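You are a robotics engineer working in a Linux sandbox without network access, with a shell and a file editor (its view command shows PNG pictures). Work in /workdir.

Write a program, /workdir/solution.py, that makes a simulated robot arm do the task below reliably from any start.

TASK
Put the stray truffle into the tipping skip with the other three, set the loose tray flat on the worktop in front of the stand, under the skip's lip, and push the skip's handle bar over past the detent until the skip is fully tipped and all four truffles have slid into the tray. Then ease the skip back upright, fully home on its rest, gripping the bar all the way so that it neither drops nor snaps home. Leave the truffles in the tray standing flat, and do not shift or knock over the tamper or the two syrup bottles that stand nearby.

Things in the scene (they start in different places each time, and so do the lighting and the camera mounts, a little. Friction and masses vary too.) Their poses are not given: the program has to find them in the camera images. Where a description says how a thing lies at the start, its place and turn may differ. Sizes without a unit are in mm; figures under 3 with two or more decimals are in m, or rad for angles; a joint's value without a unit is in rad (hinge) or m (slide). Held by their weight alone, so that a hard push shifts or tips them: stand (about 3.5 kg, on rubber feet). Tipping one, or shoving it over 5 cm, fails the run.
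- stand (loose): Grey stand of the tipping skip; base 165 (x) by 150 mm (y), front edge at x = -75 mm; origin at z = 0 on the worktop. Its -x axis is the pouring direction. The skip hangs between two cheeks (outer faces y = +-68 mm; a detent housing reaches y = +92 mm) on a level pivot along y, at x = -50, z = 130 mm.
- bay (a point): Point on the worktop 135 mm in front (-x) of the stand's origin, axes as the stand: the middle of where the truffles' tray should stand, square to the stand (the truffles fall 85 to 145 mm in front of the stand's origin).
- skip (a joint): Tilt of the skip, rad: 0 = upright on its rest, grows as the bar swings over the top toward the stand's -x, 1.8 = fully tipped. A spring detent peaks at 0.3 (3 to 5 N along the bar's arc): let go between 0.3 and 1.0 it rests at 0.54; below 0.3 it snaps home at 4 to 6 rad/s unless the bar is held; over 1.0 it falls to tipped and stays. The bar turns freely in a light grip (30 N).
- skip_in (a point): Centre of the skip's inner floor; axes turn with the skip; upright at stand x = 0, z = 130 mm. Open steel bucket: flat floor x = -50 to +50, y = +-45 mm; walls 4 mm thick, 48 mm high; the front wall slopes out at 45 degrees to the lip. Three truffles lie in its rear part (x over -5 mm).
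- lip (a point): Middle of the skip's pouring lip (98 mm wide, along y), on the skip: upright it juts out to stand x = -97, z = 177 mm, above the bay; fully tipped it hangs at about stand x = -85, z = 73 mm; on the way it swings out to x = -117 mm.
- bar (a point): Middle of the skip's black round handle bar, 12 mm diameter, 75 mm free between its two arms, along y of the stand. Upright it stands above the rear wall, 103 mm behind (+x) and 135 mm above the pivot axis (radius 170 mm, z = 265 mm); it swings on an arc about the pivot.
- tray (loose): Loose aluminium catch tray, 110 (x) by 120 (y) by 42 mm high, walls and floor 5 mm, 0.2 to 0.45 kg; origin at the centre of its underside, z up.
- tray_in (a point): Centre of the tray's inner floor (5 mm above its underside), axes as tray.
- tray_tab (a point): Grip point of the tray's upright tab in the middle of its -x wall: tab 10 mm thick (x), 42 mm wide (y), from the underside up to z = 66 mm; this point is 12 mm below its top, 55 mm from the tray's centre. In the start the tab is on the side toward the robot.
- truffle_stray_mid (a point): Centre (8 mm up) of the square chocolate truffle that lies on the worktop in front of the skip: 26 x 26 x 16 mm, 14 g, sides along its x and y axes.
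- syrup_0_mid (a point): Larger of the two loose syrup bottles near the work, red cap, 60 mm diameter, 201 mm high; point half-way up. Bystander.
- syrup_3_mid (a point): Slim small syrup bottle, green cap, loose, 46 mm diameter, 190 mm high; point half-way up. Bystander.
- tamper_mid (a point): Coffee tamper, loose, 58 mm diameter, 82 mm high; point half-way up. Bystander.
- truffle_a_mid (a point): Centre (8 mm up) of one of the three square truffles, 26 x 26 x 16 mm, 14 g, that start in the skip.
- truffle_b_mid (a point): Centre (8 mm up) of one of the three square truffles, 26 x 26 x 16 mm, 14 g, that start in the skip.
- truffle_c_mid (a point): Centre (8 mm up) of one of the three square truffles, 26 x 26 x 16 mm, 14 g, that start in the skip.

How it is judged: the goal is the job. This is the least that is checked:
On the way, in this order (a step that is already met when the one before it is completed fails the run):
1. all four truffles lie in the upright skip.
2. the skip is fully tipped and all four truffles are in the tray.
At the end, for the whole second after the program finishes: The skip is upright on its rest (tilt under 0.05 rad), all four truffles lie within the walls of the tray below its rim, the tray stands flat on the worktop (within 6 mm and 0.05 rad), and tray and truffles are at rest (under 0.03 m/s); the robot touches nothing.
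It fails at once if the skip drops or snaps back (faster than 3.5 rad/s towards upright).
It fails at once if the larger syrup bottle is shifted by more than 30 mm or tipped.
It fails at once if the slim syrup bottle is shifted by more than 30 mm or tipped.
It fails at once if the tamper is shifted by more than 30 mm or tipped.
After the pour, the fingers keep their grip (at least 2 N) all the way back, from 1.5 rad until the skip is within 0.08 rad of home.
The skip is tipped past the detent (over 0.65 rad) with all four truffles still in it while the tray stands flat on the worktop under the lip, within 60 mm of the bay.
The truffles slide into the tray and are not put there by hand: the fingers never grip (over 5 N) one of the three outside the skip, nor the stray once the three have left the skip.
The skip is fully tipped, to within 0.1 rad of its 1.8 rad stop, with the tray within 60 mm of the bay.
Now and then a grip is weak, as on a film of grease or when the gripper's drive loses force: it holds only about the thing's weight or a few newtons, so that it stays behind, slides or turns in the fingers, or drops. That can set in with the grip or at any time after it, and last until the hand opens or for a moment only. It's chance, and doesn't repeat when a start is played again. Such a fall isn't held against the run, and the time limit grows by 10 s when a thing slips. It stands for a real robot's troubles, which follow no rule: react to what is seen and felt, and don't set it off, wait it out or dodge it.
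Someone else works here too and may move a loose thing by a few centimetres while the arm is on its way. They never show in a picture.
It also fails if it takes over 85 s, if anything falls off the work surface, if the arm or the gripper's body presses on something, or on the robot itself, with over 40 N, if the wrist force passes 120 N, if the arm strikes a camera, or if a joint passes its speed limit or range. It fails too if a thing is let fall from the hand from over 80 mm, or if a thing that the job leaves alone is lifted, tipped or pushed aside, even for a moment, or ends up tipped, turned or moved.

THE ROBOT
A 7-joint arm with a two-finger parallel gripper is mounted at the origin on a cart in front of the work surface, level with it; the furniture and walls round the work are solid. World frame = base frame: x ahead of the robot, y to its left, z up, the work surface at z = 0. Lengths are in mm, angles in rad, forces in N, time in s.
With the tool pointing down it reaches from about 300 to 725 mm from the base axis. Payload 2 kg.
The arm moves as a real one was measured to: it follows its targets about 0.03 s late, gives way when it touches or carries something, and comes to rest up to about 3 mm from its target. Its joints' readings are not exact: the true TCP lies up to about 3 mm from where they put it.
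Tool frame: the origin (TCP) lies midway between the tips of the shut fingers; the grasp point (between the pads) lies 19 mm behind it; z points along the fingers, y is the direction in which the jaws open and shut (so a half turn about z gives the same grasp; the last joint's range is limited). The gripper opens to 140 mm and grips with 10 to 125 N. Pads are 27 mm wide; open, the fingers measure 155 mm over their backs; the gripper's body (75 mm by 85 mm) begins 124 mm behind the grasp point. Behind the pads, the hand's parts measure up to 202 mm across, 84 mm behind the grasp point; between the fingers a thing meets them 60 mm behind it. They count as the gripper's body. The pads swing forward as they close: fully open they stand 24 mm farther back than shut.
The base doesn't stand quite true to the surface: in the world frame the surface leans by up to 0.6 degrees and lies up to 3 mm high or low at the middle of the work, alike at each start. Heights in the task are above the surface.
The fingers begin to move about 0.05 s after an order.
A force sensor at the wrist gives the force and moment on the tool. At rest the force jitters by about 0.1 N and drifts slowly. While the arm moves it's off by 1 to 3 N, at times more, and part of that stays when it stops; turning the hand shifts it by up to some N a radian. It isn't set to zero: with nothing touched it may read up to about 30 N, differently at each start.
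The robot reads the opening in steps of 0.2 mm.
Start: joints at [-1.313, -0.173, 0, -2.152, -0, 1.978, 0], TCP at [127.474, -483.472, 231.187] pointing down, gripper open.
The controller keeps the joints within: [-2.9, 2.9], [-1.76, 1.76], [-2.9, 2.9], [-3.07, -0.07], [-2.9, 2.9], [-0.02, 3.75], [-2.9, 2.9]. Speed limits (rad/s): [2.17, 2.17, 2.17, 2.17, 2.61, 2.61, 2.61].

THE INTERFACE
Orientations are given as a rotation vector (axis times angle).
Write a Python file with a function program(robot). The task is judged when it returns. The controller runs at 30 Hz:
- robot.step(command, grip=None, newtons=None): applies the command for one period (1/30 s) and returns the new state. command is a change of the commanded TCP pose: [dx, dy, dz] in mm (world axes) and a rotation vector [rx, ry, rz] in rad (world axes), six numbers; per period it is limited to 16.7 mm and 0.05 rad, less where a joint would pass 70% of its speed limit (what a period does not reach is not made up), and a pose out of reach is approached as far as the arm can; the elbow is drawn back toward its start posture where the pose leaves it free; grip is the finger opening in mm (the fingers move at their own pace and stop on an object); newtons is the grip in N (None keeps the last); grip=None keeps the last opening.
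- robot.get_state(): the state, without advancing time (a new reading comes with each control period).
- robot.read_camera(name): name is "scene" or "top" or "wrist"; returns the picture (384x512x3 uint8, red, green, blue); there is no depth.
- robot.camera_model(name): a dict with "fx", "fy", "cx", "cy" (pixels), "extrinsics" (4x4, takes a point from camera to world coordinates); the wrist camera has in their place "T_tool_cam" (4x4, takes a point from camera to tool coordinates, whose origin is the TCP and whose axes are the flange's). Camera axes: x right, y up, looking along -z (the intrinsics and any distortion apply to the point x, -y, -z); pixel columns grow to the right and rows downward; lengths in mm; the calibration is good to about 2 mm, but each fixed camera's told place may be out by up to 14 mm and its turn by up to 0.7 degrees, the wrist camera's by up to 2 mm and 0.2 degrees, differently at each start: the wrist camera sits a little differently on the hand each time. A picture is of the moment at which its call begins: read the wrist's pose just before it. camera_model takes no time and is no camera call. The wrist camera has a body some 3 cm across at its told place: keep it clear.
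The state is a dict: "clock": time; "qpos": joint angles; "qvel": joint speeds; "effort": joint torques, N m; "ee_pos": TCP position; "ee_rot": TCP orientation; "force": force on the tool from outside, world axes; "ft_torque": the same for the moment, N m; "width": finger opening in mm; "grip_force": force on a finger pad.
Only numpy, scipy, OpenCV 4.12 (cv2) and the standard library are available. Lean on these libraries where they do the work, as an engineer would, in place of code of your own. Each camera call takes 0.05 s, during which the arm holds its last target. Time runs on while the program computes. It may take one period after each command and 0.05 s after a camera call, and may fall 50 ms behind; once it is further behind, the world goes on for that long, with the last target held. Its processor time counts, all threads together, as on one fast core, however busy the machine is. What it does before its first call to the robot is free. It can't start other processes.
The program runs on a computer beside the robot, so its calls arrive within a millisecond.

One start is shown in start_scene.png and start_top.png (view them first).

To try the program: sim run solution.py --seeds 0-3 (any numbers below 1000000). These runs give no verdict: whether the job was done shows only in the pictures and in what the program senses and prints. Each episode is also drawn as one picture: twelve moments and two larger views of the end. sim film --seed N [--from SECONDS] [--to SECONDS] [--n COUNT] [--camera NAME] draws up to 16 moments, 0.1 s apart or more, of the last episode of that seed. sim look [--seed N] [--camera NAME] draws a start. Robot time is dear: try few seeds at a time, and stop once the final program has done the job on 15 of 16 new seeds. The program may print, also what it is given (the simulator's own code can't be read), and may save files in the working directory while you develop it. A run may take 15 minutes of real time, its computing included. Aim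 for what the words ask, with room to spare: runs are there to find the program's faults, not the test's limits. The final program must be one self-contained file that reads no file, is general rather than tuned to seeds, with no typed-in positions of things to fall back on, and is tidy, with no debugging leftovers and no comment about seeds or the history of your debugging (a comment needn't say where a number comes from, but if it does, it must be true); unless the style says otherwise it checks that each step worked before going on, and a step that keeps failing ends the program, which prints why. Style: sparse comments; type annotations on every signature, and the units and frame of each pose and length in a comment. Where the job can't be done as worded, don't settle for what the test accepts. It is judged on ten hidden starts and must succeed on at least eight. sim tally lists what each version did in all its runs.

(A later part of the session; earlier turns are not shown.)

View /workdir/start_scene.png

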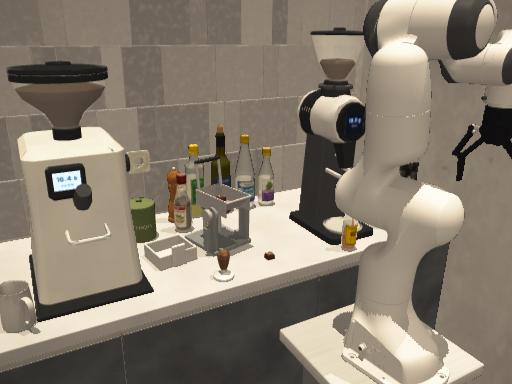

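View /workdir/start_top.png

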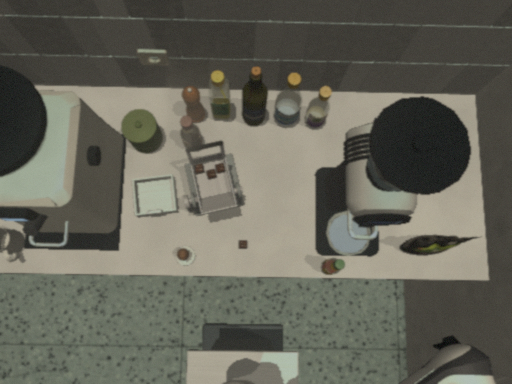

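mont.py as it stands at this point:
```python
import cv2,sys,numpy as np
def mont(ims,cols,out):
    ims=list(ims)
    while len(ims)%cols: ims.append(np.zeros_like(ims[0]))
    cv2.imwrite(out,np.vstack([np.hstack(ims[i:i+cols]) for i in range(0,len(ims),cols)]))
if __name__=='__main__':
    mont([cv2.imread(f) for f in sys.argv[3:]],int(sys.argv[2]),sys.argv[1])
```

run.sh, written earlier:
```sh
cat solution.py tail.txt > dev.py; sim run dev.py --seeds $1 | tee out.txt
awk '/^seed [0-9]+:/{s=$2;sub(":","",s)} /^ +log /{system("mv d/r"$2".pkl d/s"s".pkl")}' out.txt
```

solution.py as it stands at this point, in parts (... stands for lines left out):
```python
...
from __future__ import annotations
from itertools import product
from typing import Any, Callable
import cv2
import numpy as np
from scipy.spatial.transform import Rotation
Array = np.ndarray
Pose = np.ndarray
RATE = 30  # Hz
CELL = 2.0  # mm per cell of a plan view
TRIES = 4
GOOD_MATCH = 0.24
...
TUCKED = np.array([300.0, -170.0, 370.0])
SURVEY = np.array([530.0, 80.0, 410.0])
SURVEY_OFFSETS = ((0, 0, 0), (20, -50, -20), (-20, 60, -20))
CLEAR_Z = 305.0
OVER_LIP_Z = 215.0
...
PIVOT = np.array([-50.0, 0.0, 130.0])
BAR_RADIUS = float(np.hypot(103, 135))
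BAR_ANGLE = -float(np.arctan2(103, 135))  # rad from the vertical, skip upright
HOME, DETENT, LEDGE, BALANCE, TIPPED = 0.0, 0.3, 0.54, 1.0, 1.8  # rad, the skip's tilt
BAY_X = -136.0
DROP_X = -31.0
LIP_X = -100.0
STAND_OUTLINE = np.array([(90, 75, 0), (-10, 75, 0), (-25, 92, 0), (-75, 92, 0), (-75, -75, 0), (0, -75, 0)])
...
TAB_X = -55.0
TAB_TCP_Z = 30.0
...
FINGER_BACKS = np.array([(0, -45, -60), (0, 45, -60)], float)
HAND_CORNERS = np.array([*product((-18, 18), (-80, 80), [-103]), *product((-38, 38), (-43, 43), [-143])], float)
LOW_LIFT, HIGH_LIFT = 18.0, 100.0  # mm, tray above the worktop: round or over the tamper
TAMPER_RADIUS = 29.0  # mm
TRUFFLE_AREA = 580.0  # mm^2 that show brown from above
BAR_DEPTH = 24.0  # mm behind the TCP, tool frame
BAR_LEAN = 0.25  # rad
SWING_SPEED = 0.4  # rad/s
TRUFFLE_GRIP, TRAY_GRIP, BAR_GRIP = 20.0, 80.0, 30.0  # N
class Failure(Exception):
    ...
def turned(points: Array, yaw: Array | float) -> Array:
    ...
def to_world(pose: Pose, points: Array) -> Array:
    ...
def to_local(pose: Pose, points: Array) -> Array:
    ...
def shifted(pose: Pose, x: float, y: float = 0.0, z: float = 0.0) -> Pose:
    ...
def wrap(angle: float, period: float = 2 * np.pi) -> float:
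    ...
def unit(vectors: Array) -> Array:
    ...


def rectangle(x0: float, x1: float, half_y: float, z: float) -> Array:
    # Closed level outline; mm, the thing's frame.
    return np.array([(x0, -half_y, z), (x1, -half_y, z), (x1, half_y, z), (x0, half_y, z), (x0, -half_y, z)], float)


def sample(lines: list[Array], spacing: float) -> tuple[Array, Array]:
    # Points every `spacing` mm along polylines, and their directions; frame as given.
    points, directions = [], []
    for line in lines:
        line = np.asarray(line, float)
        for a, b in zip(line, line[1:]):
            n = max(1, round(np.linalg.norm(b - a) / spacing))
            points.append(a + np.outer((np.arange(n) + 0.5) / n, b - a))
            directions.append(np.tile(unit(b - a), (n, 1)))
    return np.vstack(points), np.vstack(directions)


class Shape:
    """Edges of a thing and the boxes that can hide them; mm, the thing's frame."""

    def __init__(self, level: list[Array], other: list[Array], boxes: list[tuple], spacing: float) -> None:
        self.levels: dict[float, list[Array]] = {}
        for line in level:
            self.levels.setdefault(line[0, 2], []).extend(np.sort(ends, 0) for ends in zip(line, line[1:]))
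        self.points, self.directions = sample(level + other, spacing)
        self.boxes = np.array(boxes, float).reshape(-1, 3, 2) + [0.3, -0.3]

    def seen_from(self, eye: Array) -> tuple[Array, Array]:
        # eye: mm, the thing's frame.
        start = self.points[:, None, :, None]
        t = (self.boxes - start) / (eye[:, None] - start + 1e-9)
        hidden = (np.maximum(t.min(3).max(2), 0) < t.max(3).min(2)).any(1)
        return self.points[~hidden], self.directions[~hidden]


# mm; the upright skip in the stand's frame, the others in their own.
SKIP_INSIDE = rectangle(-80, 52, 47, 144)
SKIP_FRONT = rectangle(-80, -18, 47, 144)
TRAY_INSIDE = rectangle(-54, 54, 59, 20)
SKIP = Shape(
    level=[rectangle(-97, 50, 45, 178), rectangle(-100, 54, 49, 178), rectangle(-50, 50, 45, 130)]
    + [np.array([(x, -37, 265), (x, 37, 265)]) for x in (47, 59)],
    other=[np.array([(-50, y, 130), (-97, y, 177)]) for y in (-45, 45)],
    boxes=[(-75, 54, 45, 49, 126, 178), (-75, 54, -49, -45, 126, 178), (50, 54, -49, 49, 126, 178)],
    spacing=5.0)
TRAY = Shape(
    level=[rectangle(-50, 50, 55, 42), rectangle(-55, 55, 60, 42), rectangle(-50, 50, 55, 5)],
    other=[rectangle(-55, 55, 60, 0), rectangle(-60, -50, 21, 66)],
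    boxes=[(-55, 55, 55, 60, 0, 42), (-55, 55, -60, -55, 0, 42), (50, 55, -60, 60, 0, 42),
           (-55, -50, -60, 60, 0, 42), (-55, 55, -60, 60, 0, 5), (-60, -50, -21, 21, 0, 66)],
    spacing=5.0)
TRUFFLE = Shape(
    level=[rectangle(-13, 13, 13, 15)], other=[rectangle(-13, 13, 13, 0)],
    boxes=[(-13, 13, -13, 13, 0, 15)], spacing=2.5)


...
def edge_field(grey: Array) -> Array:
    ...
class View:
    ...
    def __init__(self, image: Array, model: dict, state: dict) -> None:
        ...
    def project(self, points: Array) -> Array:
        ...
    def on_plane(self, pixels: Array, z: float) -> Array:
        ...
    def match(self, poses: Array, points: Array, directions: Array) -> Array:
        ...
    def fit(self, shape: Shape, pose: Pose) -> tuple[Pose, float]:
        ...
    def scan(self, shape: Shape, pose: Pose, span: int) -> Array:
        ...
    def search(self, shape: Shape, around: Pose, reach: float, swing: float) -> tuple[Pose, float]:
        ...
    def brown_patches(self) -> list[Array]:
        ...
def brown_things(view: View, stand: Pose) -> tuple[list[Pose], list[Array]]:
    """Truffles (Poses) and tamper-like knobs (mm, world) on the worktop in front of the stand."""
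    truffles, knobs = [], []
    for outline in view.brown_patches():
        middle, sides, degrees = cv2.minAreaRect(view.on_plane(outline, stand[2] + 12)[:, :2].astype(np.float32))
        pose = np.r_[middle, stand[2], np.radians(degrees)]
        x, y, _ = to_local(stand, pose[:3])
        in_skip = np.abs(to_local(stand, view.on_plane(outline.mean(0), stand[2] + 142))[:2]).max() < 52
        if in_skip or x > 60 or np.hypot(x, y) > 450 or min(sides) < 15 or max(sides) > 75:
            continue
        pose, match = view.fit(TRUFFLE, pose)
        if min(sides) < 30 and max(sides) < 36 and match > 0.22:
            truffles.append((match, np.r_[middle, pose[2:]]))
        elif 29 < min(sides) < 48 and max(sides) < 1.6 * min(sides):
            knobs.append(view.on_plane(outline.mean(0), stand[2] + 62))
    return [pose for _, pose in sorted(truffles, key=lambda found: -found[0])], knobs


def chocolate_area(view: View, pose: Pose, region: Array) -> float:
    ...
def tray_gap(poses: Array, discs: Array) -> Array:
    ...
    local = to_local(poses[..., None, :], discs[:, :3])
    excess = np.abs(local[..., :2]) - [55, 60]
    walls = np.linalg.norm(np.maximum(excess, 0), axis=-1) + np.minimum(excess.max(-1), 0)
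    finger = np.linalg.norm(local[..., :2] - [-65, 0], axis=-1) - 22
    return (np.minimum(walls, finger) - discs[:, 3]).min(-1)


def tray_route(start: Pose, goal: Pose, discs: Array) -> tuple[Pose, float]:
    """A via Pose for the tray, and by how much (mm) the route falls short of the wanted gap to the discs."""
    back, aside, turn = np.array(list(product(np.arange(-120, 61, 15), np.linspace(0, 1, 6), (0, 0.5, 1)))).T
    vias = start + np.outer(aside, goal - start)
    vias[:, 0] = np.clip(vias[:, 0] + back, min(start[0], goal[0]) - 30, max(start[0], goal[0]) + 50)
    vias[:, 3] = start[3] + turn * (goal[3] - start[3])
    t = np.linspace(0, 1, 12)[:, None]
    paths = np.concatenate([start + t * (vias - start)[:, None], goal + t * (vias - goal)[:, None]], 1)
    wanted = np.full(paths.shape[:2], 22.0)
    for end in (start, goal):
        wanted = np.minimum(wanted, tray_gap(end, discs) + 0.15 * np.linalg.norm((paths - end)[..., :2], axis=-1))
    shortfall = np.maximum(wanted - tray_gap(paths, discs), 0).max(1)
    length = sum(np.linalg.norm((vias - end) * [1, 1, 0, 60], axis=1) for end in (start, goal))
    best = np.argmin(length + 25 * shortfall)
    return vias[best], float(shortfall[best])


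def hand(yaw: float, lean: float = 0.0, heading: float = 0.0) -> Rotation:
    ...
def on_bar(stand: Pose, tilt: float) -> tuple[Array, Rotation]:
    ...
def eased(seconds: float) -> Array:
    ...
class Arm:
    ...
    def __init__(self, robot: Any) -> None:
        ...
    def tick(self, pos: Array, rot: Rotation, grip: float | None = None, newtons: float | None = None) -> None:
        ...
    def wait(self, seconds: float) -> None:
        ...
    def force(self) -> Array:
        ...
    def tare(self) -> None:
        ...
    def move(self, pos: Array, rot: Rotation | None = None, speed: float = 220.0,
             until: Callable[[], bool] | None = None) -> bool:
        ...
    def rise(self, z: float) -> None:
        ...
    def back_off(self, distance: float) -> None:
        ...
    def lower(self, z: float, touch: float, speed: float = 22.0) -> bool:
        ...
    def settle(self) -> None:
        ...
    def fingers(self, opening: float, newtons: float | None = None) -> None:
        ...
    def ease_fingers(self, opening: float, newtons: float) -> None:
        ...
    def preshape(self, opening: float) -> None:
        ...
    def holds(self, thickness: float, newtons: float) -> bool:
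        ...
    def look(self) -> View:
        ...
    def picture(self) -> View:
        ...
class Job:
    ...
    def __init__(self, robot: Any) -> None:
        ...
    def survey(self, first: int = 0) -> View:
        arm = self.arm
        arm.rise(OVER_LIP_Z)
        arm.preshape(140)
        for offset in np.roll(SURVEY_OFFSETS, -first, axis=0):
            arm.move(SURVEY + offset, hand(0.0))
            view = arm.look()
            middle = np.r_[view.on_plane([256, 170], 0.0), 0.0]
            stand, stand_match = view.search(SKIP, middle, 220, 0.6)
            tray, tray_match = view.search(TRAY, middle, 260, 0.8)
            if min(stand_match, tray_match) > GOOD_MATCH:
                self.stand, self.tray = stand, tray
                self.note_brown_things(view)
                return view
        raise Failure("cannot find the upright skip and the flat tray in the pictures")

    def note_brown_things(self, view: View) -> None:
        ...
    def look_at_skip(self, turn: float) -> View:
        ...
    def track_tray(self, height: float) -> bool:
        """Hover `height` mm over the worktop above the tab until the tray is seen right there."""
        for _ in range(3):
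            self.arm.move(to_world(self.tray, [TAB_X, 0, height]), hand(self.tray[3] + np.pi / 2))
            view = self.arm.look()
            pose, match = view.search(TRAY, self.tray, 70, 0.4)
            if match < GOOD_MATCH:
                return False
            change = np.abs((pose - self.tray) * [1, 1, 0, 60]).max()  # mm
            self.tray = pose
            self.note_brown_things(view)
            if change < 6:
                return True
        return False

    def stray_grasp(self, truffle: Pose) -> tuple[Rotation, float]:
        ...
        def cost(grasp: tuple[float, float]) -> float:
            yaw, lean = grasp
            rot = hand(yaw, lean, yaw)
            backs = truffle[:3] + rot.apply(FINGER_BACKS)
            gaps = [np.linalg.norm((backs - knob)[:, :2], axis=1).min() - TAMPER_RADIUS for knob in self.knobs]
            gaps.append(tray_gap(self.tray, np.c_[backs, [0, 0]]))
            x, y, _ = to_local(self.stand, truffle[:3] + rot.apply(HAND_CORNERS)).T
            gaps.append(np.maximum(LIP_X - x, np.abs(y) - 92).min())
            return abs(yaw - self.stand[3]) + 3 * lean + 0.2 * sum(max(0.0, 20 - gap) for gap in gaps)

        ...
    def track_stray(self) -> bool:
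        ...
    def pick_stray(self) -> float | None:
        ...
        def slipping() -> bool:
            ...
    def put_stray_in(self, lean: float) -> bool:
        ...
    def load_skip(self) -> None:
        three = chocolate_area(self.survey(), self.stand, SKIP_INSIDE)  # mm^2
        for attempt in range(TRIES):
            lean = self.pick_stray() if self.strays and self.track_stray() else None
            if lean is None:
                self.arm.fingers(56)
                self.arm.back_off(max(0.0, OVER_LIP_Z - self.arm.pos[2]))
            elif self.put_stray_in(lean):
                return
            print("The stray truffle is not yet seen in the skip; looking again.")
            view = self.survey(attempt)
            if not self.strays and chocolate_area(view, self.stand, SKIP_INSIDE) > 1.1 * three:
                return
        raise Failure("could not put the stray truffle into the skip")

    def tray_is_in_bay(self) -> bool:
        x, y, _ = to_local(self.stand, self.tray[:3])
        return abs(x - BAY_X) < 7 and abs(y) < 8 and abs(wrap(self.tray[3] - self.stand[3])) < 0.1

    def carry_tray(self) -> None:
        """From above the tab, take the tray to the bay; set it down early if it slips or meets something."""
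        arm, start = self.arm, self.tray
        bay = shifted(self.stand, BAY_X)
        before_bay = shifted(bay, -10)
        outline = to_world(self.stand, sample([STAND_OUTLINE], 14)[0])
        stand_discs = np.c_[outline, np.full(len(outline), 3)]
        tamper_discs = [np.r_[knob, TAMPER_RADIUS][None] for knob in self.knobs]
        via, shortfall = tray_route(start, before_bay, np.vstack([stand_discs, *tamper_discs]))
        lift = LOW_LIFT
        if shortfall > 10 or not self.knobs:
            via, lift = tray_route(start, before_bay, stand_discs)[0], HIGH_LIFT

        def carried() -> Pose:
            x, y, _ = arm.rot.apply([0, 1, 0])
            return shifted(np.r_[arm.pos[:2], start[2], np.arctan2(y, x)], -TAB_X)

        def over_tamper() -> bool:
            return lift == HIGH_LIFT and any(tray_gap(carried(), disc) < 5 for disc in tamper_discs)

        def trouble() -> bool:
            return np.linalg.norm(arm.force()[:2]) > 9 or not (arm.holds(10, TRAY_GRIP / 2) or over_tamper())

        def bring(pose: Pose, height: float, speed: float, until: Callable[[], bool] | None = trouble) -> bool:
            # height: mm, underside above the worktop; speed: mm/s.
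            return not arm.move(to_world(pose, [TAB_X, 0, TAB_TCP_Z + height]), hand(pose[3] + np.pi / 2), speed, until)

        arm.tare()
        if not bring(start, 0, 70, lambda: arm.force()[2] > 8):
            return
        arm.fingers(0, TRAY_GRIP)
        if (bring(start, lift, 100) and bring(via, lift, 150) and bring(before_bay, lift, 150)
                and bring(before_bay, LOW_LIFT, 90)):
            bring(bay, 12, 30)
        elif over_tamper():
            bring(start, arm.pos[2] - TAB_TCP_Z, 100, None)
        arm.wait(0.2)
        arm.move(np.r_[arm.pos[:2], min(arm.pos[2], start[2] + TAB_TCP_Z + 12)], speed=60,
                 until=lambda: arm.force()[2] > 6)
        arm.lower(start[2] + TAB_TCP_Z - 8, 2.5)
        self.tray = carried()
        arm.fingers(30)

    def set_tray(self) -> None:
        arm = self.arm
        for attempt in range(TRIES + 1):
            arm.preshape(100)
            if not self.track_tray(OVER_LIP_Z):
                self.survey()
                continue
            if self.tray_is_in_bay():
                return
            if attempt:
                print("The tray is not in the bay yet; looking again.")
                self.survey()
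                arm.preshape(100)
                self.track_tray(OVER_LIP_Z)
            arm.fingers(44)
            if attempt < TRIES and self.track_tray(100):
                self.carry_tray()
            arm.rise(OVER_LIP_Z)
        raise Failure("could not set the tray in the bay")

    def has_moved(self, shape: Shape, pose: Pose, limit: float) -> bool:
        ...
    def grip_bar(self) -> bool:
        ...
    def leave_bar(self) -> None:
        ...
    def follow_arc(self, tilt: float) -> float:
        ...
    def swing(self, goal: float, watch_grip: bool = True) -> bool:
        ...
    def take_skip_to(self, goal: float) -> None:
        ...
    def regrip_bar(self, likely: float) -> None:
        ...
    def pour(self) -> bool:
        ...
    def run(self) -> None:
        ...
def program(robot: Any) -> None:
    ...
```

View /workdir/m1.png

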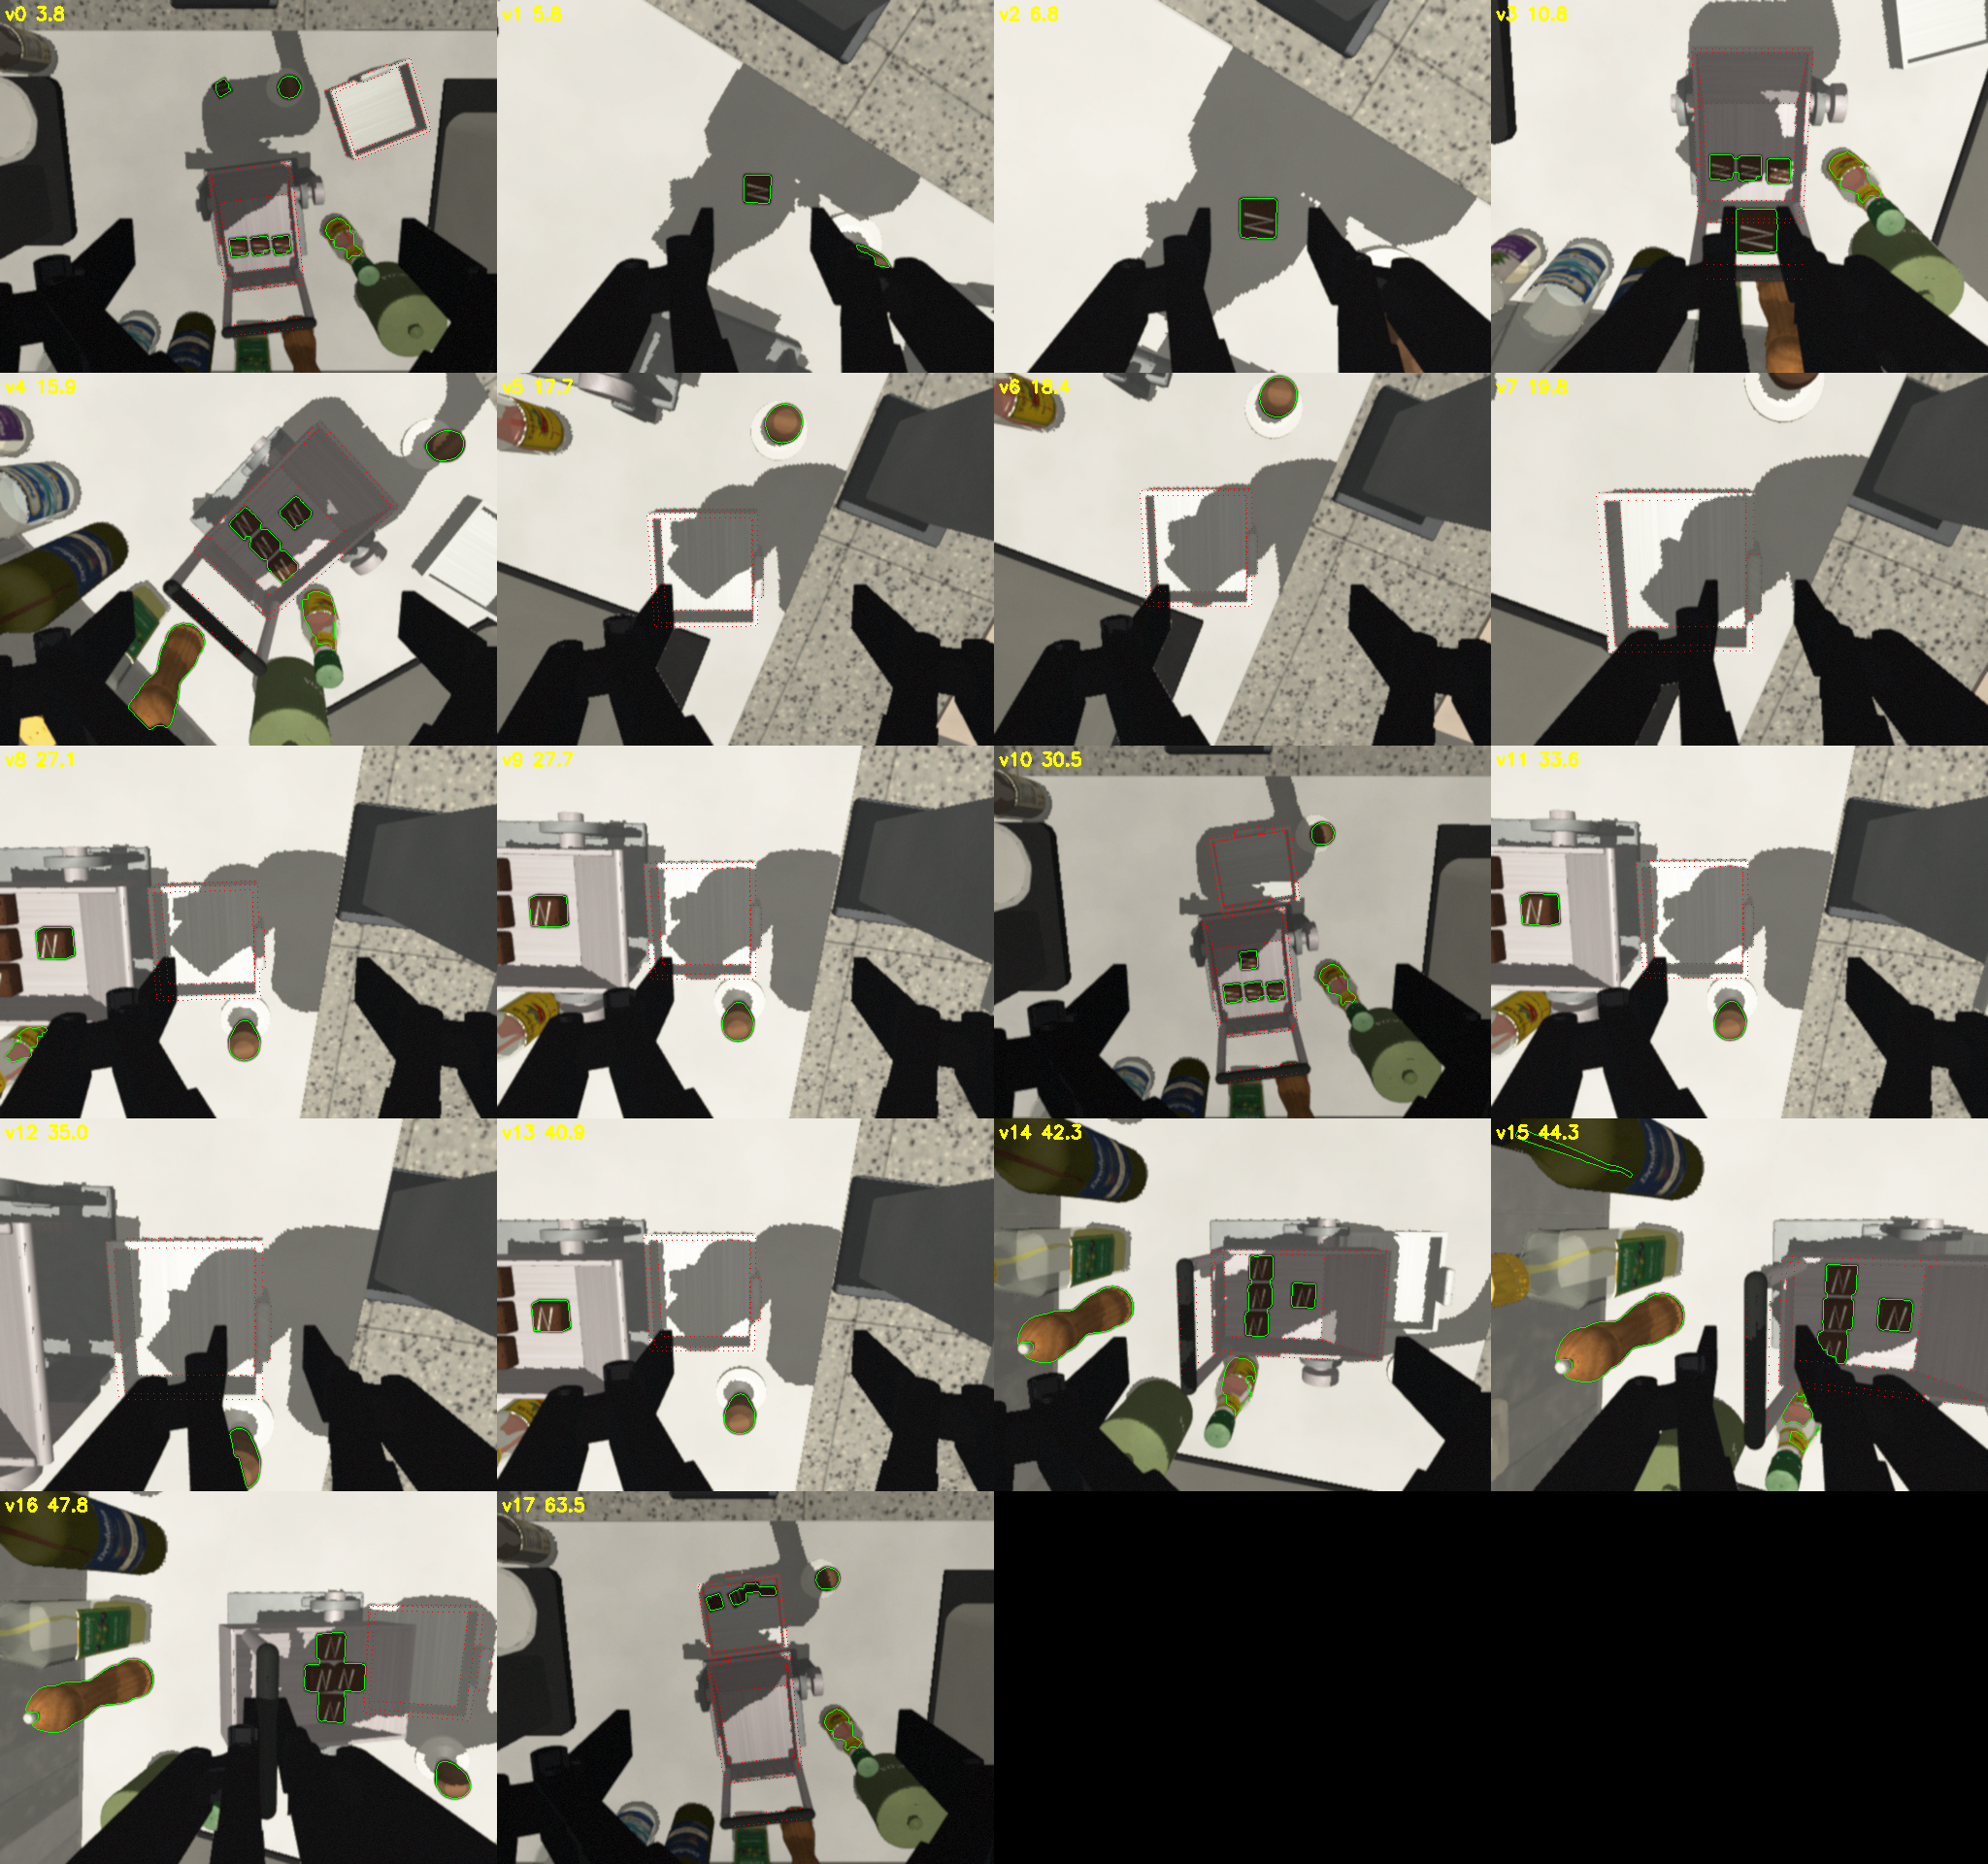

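```bash
cd /workdir; mkdir -p tops; for s in $(seq 0 79); do f=$(sim look --seed $s --camera top | awk '{print $2}'); mv $f tops/$s.png; done
cat > t3.py <<'E'
from solution import *
import pickle
np.set_printoptions(precision=2,suppress=True,linewidth=200)
m=pickle.load(open('d/p0.pkl','rb'))['top'][0];m['T_tool_cam']=m['extrinsics']
for s in range(80):
    v=View(cv2.imread(f'tops/{s}.png')[...,::-1],m,dict(ee_pos=np.zeros(3),ee_rot=np.zeros(3)))
    st,a=v.search(SKIP,np.array([660,40,0,0.]),110,.5);tr,b=v.search(TRAY,np.array([540,240,0,0.]),130,.6)
    red=np.log((v.image[...,0]+6)/(v.image[...,1]+6));t=np.median(red[150:250,150:320])
    n,l,stt,c=cv2.connectedComponentsWithStats((red>t+.15).astype(np.uint8))
    o=[]
    for i in range(1,n):
        p=v.on_plane(c[i],60)
        if stt[i,4]>10 and p[0]<530 and -180<p[1]<330:o.append((p[1],c[i]))
    o.sort(key=lambda x:-x[0])
    if len(o)<2:print(s,'?');continue
    k=v.on_plane(o[0][1],55);t=v.on_plane(o[1][1],10)
    print(s,st.round(2),round(a,2),'tray',tr,'tamper',to_local(st,k)[:2].round(),'gap',tray_gap(shifted(st,-136),np.r_[k,29][None]).round(),'truf',to_local(st,t)[:2].round())
E
python3 t3.py
cat > t4.py <<'E'
from solution import *
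import pickle
np.set_printoptions(precision=1,suppress=True,linewidth=200)
a=np.linspace(0,2*np.pi,49)
def circ(r,z):return np.c_[r*np.cos(a),r*np.sin(a),a*0+z]
for sd in(0,3):
  D=pickle.load(open(f'd/s{sd}.pkl','rb'))
  for i,x in enumerate(D['views']):
    v=View(*x)
    for k in brown_things(v,D['fits'][0][2])[1]:
        print(sd,i,k,*[(lambda r:(r[0][:2],round(r[1],2)))(v.fit(Shape([],[circ(29,z)],[],4),np.r_[k[:2],0,0])) for z in(2,6,10)])
E
python3 t4.py
```

```text
0 [663.23 -12.15   0.    -0.34] 0.42 tray [530.28 231.19   0.     0.22] tamper [-306.   95.] gap 91.0 truf [-204.  -29.]
1 [637.1  -22.3    0.     0.07] 0.39 tray [486.2  297.6    0.     0.02] tamper [-185.  195.] gap 106.0 truf [-192.  -19.]
2 [688.48  68.23   0.    -0.28] 0.39 tray [600.77 283.74   0.    -0.43] tamper [-287.   47.] gap 47.0 truf [-192.   13.]
3 [658.    94.04   0.     0.12] 0.34 tray [502.84 266.54   0.     0.38] tamper [-182.   63.] gap -26.0 truf [-194.  -33.]
4 [634.48  77.88   0.    -0.21] 0.44 tray [563.01 281.8    0.    -0.27] tamper [-265.   54.] gap 33.0 truf [-188.   71.]
5 [677.99  14.05   0.    -0.13] 0.4 tray [463.96 250.6    0.    -0.43] tamper [-278.   89.] gap 62.0 truf [-187.  -18.]
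6 [665.38 -12.68   0.    -0.33] 0.43 tray [585.57 308.49   0.    -0.48] tamper [-280.  136.] gap 88.0 truf [-186.    7.]
7 [682.7  125.45   0.    -0.18] 0.42 tray [547.8  331.08   0.     0.32] tamper [-270.   15.] gap 19.0 truf [-201.  -25.]
8 [660.56  83.16   0.     0.29] 0.43 tray [575.86 250.09   0.    -0.04] tamper [-198.  127.] gap 38.0 truf [-183.  -30.]
9 [666.78  -6.75   0.     0.1 ] 0.39 tray [578.27 271.9    0.    -0.28] tamper [-204.  229.] gap 141.0 truf [-197.   42.]
10 ?
11 [650.51  80.62   0.    -0.14] 0.35 tray [625.38 270.05   0.    -0.18] tamper [-262.   44.] gap 24.0 truf [-201.  -45.]
12 [654.58  68.14   0.    -0.23] 0.41 tray [540.52 278.9    0.    -0.41] tamper [-186.   64.] gap -25.0 truf [-225.   27.]
13 [695.31 -38.89   0.     0.15] 0.38 tray [621.37 202.38   0.     0.26] tamper [-213.  214.] gap 127.0 truf [-202.   -7.]
14 [647.83 -30.1    0.     0.22] 0.38 tray [488.03 204.18   0.     0.21] tamper [-193.  155.] gap 66.0 truf [-198.   56.]
15 [659.79 -14.62   0.    -0.38] 0.37 tray [574.   225.48   0.    -0.23] tamper [-293.   87.] gap 75.0 truf [-198.   62.]
16 [663.1   73.92   0.    -0.12] 0.41 tray [544.05 250.13   0.     0.32] tamper [-231.   89.] gap 21.0 truf [-180.   -9.]
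17 ?
18 [668.87  30.08   0.    -0.27] 0.4 tray [619.28 264.84   0.    -0.36] tamper [-249.   96.] gap 39.0 truf [-185.   34.]
19 ?
20 [675.11  91.84   0.     0.03] 0.39 tray [521.83 250.71   0.     0.5 ] tamper [-252.  116.] gap 54.0 truf [-190.   29.]
21 [652.83 -14.4    0.     0.28] 0.4 tray [606.74 189.19   0.     0.31] tamper [-182.  266.] gap 177.0 truf [-198.   -8.]
22 [623.11 -34.47   0.     0.26] 0.39 tray [599.79 249.89   0.     0.08] tamper [-136.  208.] gap 119.0 truf [-187.    6.]
23 [674.06  94.77   0.    -0.3 ] 0.38 tray [531.02 309.7    0.    -0.32] tamper [-202.   31.] gap -20.0 truf [-218.  -71.]
24 [666.4  -76.7    0.    -0.01] 0.4 tray [587.44 255.85   0.    -0.42] tamper [-222.  271.] gap 185.0 truf [-187.   -0.]
25 ?
26 [664.37  66.54   0.     0.09] 0.4 tray [520.95 292.99   0.    -0.4 ] tamper [-222.  139.] gap 56.0 truf [-195.   68.]
27 [667.16 -24.57   0.    -0.16] 0.41 tray [533.48 311.13   0.    -0.34] tamper [-241.  164.] gap 86.0 truf [-184.   61.]
28 [662.27 105.47   0.    -0.25] 0.43 tray [533.29 261.53   0.     0.52] tamper [-274.    5.] gap 22.0 truf [-200.   -7.]
29 [643.19 -10.43   0.    -0.2 ] 0.35 tray [619.   279.45   0.    -0.15] tamper [-222.  102.] gap 23.0 truf [-182.   -7.]
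30 [644.52  78.05   0.     0.04] 0.42 tray [583.62 296.04   0.    -0.43] tamper [-194.  108.] gap 19.0 truf [-196.   21.]
31 [649.31  42.1    0.     0.05] 0.4 tray [488.71 276.52   0.    -0.26] tamper [-229.  120.] gap 43.0 truf [-183.   15.]
32 [655.83  56.52   0.    -0.08] 0.37 tray [532.48 270.61   0.     0.23] tamper [-269.  122.] gap 71.0 truf [-188.   56.]
33 [640.4  -57.26   0.    -0.12] 0.4 tray [604.26 235.52   0.    -0.4 ] tamper [-253.  238.] gap 159.0 truf [-184.   42.]
34 ?
35 ?
36 [660.44  81.05   0.    -0.12] 0.38 tray [544.57 257.74   0.     0.32] tamper [-257.   70.] gap 37.0 truf [-184.   29.]
37 [633.85 -19.82   0.     0.14] 0.37 tray [562.76 185.32   0.    -0.42] tamper [-197.  198.] gap 109.0 truf [-190.   30.]
38 ?
39 [683.48 -69.36   0.     0.04] 0.38 tray [579.78 198.51   0.    -0.39] tamper [-231.  246.] gap 161.0 truf [-199.  -16.]
40 [649.75 -46.62   0.    -0.46] 0.41 tray [608.87 273.13   0.    -0.32] tamper [-296.  112.] gap 88.0 truf [-203.    1.]
41 [634.76  94.06   0.     0.2 ] 0.33 tray [574.9  288.66   0.     0.09] tamper [-180.  160.] gap 71.0 truf [-199.   20.]
42 ?
43 [642.02  -3.64   0.     0.07] 0.44 tray [564.28 253.79   0.     0.05] tamper [-178.  233.] gap 144.0 truf [-184.   53.]
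44 [643.41 -38.49   0.     0.33] 0.34 tray [552.35 225.92   0.    -0.15] tamper [-135.  261.] gap 172.0 truf [-196.   52.]
45 [618.48  97.98   0.     0.24] 0.37 tray [524.85 279.69   0.     0.13] tamper [-166.  153.] gap 64.0 truf [-201.  -34.]
46 [663.    -1.59   0.     0.08] 0.43 tray [596.77 179.08   0.     0.28] tamper [-189.  199.] gap 110.0 truf [-199.   49.]
47 [665.3   26.3    0.    -0.01] 0.44 tray [565.13 248.75   0.     0.28] tamper [-235.  142.] gap 64.0 truf [-192.   41.]
48 [608.29 114.62   0.     0.17] 0.34 tray [546.54 284.37   0.     0.07] tamper [-153.  113.] gap 24.0 truf [-200.   37.]
49 [647.4   45.3    0.     0.04] 0.33 tray [592.55 242.46   0.     0.45] tamper [-228.  125.] gap 46.0 truf [-186.    0.]
50 [627.75   2.34   0.     0.29] 0.39 tray [605.6  269.8    0.     0.02] tamper [-131.  264.] gap 175.0 truf [-188.   -4.]
51 [668.85 -29.69   0.    -0.22] 0.42 tray [582.49 270.17   0.     0.2 ] tamper [-263.  230.] gap 156.0 truf [-187.   35.]
52 [621.53 126.24   0.     0.36] 0.34 tray [483.08 295.85   0.    -0.17] tamper [-139.   98.] gap 9.0 truf [-196.  -24.]
53 [654.55   3.86   0.    -0.34] 0.36 tray [613.2  271.8    0.     0.02] tamper [-214.  103.] gap 20.0 truf [-200.  -37.]
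54 ?
55 [661.1  -30.71   0.    -0.05] 0.33 tray [517.69 258.23   0.     0.56] tamper [-274.  206.] gap 139.0 truf [-196.   21.]
56 [655.73   0.34   0.     0.23] 0.36 tray [495.96 195.05   0.    -0.05] tamper [-208.  101.] gap 15.0 truf [-192.   16.]
57 [617.26 -27.76   0.    -0.19] 0.36 tray [564.78 206.2    0.     0.14] tamper [-223.  157.] gap 73.0 truf [-198.   53.]
58 ?
59 [662.7    6.64   0.     0.03] 0.44 tray [489.18 235.97   0.     0.59] tamper [-280.  158.] gap 104.0 truf [-196.  -36.]
60 [649.68 -21.78   0.     0.27] 0.36 tray [566.5  256.2    0.     0.08] tamper [-144.  253.] gap 164.0 truf [-194.  -37.]
61 [646.37  34.32   0.    -0.17] 0.44 tray [505.16 261.05   0.     0.45] tamper [-242.   90.] gap 30.0 truf [-184.  -16.]
62 [661.81 -14.42   0.     0.12] 0.38 tray [593.08 307.53   0.    -0.12] tamper [-225.  247.] gap 161.0 truf [-200.   34.]
63 ?
64 [654.32  37.93   0.    -0.22] 0.44 tray [583.2  248.7    0.     0.03] tamper [-259.  106.] gap 53.0 truf [-190.   52.]
65 [681.59  49.09   0.    -0.2 ] 0.4 tray [613.72 296.75   0.    -0.46] tamper [-263.  117.] gap 63.0 truf [-190.   70.]
66 [674.33  64.77   0.     0.08] 0.41 tray [568.49 285.47   0.    -0.06] tamper [-206.  136.] gap 48.0 truf [-192.   33.]
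67 [627.13 -71.45   0.    -0.17] 0.33 tray [545.48 142.41   0.    -0.17] tamper [-246.  178.] gap 101.0 truf [-181.  -25.]
68 ?
69 ?
70 ?
71 ?
72 ?
73 [678.52   4.34   0.     0.4 ] 0.41 tray [589.16 266.64   0.    -0.26] tamper [-161.  319.] gap 230.0 truf [-182.  -47.]
74 [670.89 -36.7    0.     0.12] 0.38 tray [525.21 270.35   0.     0.19] tamper [-184.  197.] gap 108.0 truf [-202.    3.]
75 [647.77 -13.61   0.     0.2 ] 0.36 tray [527.19 241.91   0.     0.51] tamper [-214.  249.] gap 162.0 truf [-183.   68.]
76 [770.16  62.08   0.     0.06] 0.26 tray [598.21 237.7    0.     0.46] tamper [-299.  123.] gap 96.0 truf [-274.  -84.]
77 [672.96 -68.14   0.    -0.13] 0.4 tray [628.09 171.92   0.    -0.42] tamper [-232.  213.] gap 129.0 truf [-188.  -10.]
78 [653.22  84.06   0.     0.21] 0.42 tray [524.55 259.69   0.    -0.19] tamper [-210.  110.] gap 25.0 truf [-192.  -19.]
79 ?
0 0 [391.6 175.3  62. ] (array([390.7, 175.6]), 0.33) (array([391. , 175.1]), 0.33) (array([391.2, 174.7]), 0.32)
0 4 [780.6 289.2  62. ] (array([775.1, 284.7]), 0.15) (array([787.3, 288.9]), 0.11) (array([787.3, 288.5]), 0.13)
0 5 [391.1 174.8  62. ] (array([390.7, 174.6]), 0.45) (array([391.3, 174.6]), 0.47) (array([391.9, 174.4]), 0.48)
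0 6 [390.9 174.9  62. ] (array([391.3, 174.7]), 0.33) (array([391.7, 174.5]), 0.4) (array([392.6, 174.3]), 0.42)
0 7 [391.1 174.9  62. ] (array([390.7, 174.7]), 0.47) (array([391.3, 174.7]), 0.5) (array([391.9, 174.5]), 0.49)
0 8 [391.8 175.6  62. ] (array([390.7, 176.7]), 0.38) (array([391., 176.]), 0.39) (array([391.6, 175.4]), 0.38)
3 0 [439.5 128.6  62. ] (array([438.9, 129. ]), 0.45) (array([438.9, 128.6]), 0.46) (array([438.9, 128.2]), 0.47)
3 4 [438.8 129.   62. ] (array([438.2, 129.9]), 0.43) (array([439. , 129.2]), 0.44) (array([439.9, 128.4]), 0.44)
3 5 [441.8 126.2  62. ] (array([440.7, 126.2]), 0.53) (array([440.7, 126.4]), 0.49) (array([441. , 126.8]), 0.45)
3 6 [442.  125.6  62. ] (array([440.9, 125.6]), 0.43) (array([441.1, 126. ]), 0.45) (array([441.3, 126.4]), 0.43)
3 8 [442.1 183.9  62. ] (array([440. , 183.3]), 0.25) (array([440., 182.]), 0.26) (array([440.4, 180.7]), 0.26)
3 9 [442.1 184.5  62. ] (array([441. , 186.4]), 0.3) (array([441.3, 184.7]), 0.33) (array([441.3, 183.4]), 0.33)
3 10 [440.8 183.3  62. ] (array([440. , 183.1]), 0.4) (array([440.2, 182.5]), 0.41) (array([440.4, 182. ]), 0.41)
3 11 [442.  184.1  62. ] (array([441.1, 185.8]), 0.32) (array([441.2, 184.3]), 0.33) (array([441.4, 183.2]), 0.3)
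3 13 [442.2 184.2  62. ] (array([441.3, 185.9]), 0.46) (array([441.4, 184.4]), 0.46) (array([441.6, 182.9]), 0.46)
3 15 [666.6 216.3  62. ] (array([668.5, 213.5]), 0.07) (array([667.9, 211.2]), 0.07) (array([662.6, 222.8]), 0.09)
3 16 [440.7 183.7  62. ] (array([438.6, 184.8]), 0.36) (array([439.4, 183.5]), 0.37) (array([440.5, 182. ]), 0.38)
3 17 [440.9 183.1  62. ] (array([440. , 183.1]), 0.36) (array([439.9, 182.5]), 0.38) (array([440.3, 182.5]), 0.39)
```

```bash
cd /workdir; cat > ed.py <<'E'
s=open('solution.py').read()
def rep(a,b):
    global s
    assert s.count(a)==1,(a,s.count(a)); s=s.replace(a,b)
def between(a,b,new):
    global s
    i=s.index(a);j=s.index(b,i) if b else len(s);s=s[:i]+new+s[j:]
def save(): open('solution.py','w').write(s)
E
python3 - <<'E'
from ed import *
rep('''def sample(''','''def circle(radius: float, z: float) -> Array:
    # Closed level outline; mm, the thing's frame.
    return turned([radius, 0, z], np.linspace(0, 2 * np.pi, 49))


def sample(''')
rep("spacing=2.5)\n","spacing=2.5)\nTAMPER = Shape(level=[], other=[circle(TAMPER_RADIUS, 6)], boxes=[], spacing=4.0)\n")
rep("TRAY_INSIDE =","FALL_ZONE = rectangle(-140, -112, 32, 42)  # stand frame: the truffles' centres in a slow pour\nTRAY_INSIDE =")
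rep('''        elif 29 < min(sides) < 48 and max(sides) < 1.6 * min(sides):
            knobs.append(view.on_plane(outline.mean(0), stand[2] + 62))
''','''        elif 28 < min(sides) < 48:
            knob = view.on_plane(outline.mean(0), stand[2] + 62)
            base, match = view.fit(TAMPER, np.r_[knob[:2], stand[2], 0])
            if match > 0.17:
                knobs.append(base[:3])
''')
rep("tamper-like knobs (mm, world)","tampers (mm, world)")
rep('''def tray_route(''','''def catch_margin(poses: Array, stand: Pose) -> Array:
    # How far (mm) inside the walls of the tray at each Pose the truffles fall.
    local = to_local(poses[..., None, :], to_world(stand, FALL_ZONE))
    return ([50, 55] - np.abs(local[..., :2])).min((-1, -2))


def tray_spot(stand: Pose, tamper_discs: Array) -> Pose:
    """The tray's Pose in the bay, shifted and turned only as far as a tamper in its way demands."""
    x, y, yaw = np.array(list(product(BAY_X - np.arange(0, 25, 2), np.arange(-44, 45, 2), np.arange(-7, 8) / 20))).T
    poses = np.c_[to_world(stand, np.c_[x, y, 0 * x]), stand[3] + yaw]
    gap, margin = tray_gap(poses, tamper_discs), catch_margin(poses, stand)
    fits = (x + 55 * np.cos(yaw) + 60 * np.abs(np.sin(yaw)) < -79) & (gap > 5) & (margin > 2)
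    if not fits.any():
        raise Failure("the tamper leaves no room for the tray under the lip")
    merit = np.minimum(margin, 18) + 0.6 * np.minimum(gap, 12) - 0.1 * np.sqrt((x - BAY_X) ** 2 + y ** 2 + (80 * yaw) ** 2)
    return poses[np.where(fits, merit, -np.inf).argmax()]


def tray_route(''')
rep('''        x, y, _ = to_local(self.stand, self.tray[:3])
        return abs(x - BAY_X) < 7 and abs(y) < 8 and abs(wrap(self.tray[3] - self.stand[3])) < 0.1
''','''        best = catch_margin(tray_spot(self.stand, self.tamper_discs()), self.stand)  # mm
        return bool(catch_margin(self.tray, self.stand) > 0.8 * best - 2)

    def tamper_discs(self) -> Array:
        # Rows of [x, y, z, radius]; mm, world.
        return np.array([np.r_[knob, TAMPER_RADIUS] for knob in self.knobs])
''')
between("        bay = shifted(self.stand, BAY_X)","            via, lift =",'''        outline = to_world(self.stand, sample([STAND_OUTLINE], 14)[0])
        stand_discs, tamper_discs = np.c_[outline, np.full(len(outline), 3)], self.tamper_discs()
        discs = np.vstack([stand_discs, tamper_discs])
        bay = tray_spot(self.stand, tamper_discs)
        before_bay = max((shifted(bay, x, y) for x, y, _ in circle(15, 0)), key=lambda pose: tray_gap(pose, discs))
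        via, shortfall = tray_route(start, before_bay, discs)
        lift = LOW_LIFT
        if shortfall > 6:
''')
rep("any(tray_gap(carried(), disc) < 5 for disc in tamper_discs)","bool(tray_gap(carried(), tamper_discs) < 5)")
rep("return np.linalg.norm(arm.force()[:2]) > 9 or not","bumped = np.linalg.norm(np.maximum(arm.force(), [-np.inf, -np.inf, 0])) > 9\n            return bumped or not")
rep('''                self.survey()
                arm.preshape(100)
                self.track_tray(OVER_LIP_Z)
''','''            if attempt > 1:
                self.look_at_skip(np.pi / 2)
                self.track_tray(OVER_LIP_Z)
''')
rep('''                self.note_brown_things(view)
                return view
        raise Failure("cannot find the upright skip and the flat tray in the pictures")''','''                self.note_brown_things(view)
                if self.knobs:
                    return view
        raise Failure("cannot find the upright skip, the flat tray and the tamper in the pictures")''')
import ed,re
ed.s=ed.s.replace('knobs','tampers').replace('for knob in','for tamper in').replace('backs - knob','backs - tamper').replace('np.r_[knob, ','np.r_[tamper, ')
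save()
t=open('tail.txt').read()
t=t.replace("robot.camera_model('wrist')['fx']*1000%100000","abs(robot.camera_model('top')['extrinsics'][0][3])*1e6%1e8")
open('tail.txt','w').write(t)
E
cat > summ.py <<'E'
import sys,pickle;from solution import *;from mont import mont
np.set_printoptions(precision=2,suppress=True,linewidth=200)
ims=[]
for sd in sys.argv[1:]:
    D=pickle.load(open(f'd/s{sd}.pkl','rb'))
    sk=[f[2] for f in D['fits'] if f[1]=='SKIP'];tr=[f[2] for f in D['fits'] if f[1]=='TRAY']
    v0,v1=View(*D['views'][0]),View(*D['views'][-1])
    k0,k1=brown_things(v0,sk[0])[1],brown_things(v1,sk[-1])[1]
    L=np.array(D['log']).reshape(-1,7);q=np.array([s[0]['qpos'] for s in D['states']])
    g={round(s[0]['clock'],3):s[0]['grip_force'] for s in D['states']}
    print(sd,'stand moved %.1f'%np.linalg.norm((sk[-1]-sk[0])[:2]),'tamper moved',[round(float(np.linalg.norm(a-b)),1) for a in k0 for b in k1],'tray',to_local(sk[-1],tr[-1][:3])[:2].round(),round(tr[-1][3]-sk[-1][3],2),
      'tilt %.2f..%.2f Ft %.1f Fr %.1f gmin %.0f'%(L[:,1].min(),L[:,1].max(),abs(L[:,2]).max(),abs(L[:,3]).max(),min(g[round(t,3)] for t in L[:,0].tolist())) if len(L) else '','q4',q[:,3].min().round(2),q[:,3].max().round(2),'q7',abs(q[:,6]).max().round(2),'HIGH' if sum('tray_route' in e for e in D['ev'])>1 else '')
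    print('    ',' '.join(e.split()[3][0]+e.split()[-1][1:] for e in D['ev'] if 'search' in e),'| area',[int(float(e.split()[-1])) for e in D['ev'] if 'choc' in e])
    c=v1.project(tr[-1][:3]);o=cv2.resize(cv2.getRectSubPix(D['views'][-1][0][...,::-1].copy(),(160,160),(float(c[0]),float(c[1]+10))),None,fx=2.5,fy=2.5,interpolation=2)
    o=(255*(o/255)**.6).astype(np.uint8);cv2.putText(o,sd,(5,25),0,.8,(0,255,255),2);ims.append(o)
mont(ims,4,'m2.png')
E
for s in 3 12 23 65; do bash run.sh $s; done; python3 summ.py 3 12 23 65
```

View /workdir/m2.png

```text
seed 3: ran (19.51 s, 0.29 s of it while the program computed)
  peaks (forces smoothed over 0.04 s; joint_speed as a share of its limit): {'wrist_N': 7.17, 'joint_speed': 0.63}; upsets: ['tray was moved 25 mm at 5.1 s']
  printed:
    Stopped: the tamper leaves no room for the tray under the lip.
    log 40059136
seed 3 drawn, picture: /workdir/pics/film_6_3.png
1 run
seed 12: ran (18.89 s, 0.39 s of it while the program computed)
  peaks (forces smoothed over 0.04 s; joint_speed as a share of its limit): {'wrist_N': 8.09, 'joint_speed': 0.55}
  printed:
    Stopped: the tamper leaves no room for the tray under the lip.
    log 13586080
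seed 12 drawn, picture: /workdir/pics/film_7_12.png
1 run
seed 23: ran (50.1 s, 0.75 s of it while the program computed)
  peaks (forces smoothed over 0.04 s; joint_speed as a share of its limit): {'wrist_N': 8.42, 'joint_speed': 0.56}; upsets: ['tray was moved 27 mm at 5.0 s']
  printed:
    Done: the truffles are in the tray and the skip is home.
    log 18940716
seed 23 drawn, picture: /workdir/pics/film_8_23.png
1 run
seed 65: ran (44.09 s, 0.78 s of it while the program computed)
  peaks (forces smoothed over 0.04 s; joint_speed as a share of its limit): {'wrist_N': 16.5, 'joint_speed': 0.53}; upsets: ['tray was moved 23 mm at 6.1 s']
  printed:
    The tray is not in the bay yet; looking again.
    The tray is not in the bay yet; looking again.
    The tray is not in the bay yet; looking again.
    The tray is not in the bay yet; looking again.
    Stopped: could not set the tray in the bay.
    log 37596165
seed 65 drawn, picture: /workdir/pics/film_9_65.png
1 run
3 stand moved 1.1 tamper moved [3.5] tray [-145.  222.] 0.26  q4 -2.6 -1.54 q7 1.44 
     S.44 T.57 S.38 S.34 T.45 T.44 | area [1775, 545]
12 stand moved 1.1 tamper moved [] tray [-160.  175.] -0.15  q4 -2.43 -1.54 q7 0.65 
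     S.53 T.58 S.53 S.60 T.51 | area [1517, 493]
23 stand moved 0.1 tamper moved [0.1] tray [-136.    2.] -0.0 tilt -0.05..1.82 Ft 6.8 Fr 7.2 gmin 29 q4 -2.6 -1.54 q7 1.17 
     S.60 T.54 S.50 S.57 T.52 T.54 T.40 T.58 S.56 S.35 T.39 S.60 T.62 | area [1750, 533, 0, 1670]
65 stand moved 2.5 tamper moved [] tray [-104.  251.] -0.27  q4 -2.37 -1.49 q7 1.34 HIGH
     S.53 T.49 S.51 S.56 T.64 T.62 T.54 T.63 T.56 T.62 S.53 T.62 T.54 T.62 S.52 T.63 T.55 T.63 S.52 T.64 | area [518, 515]
```

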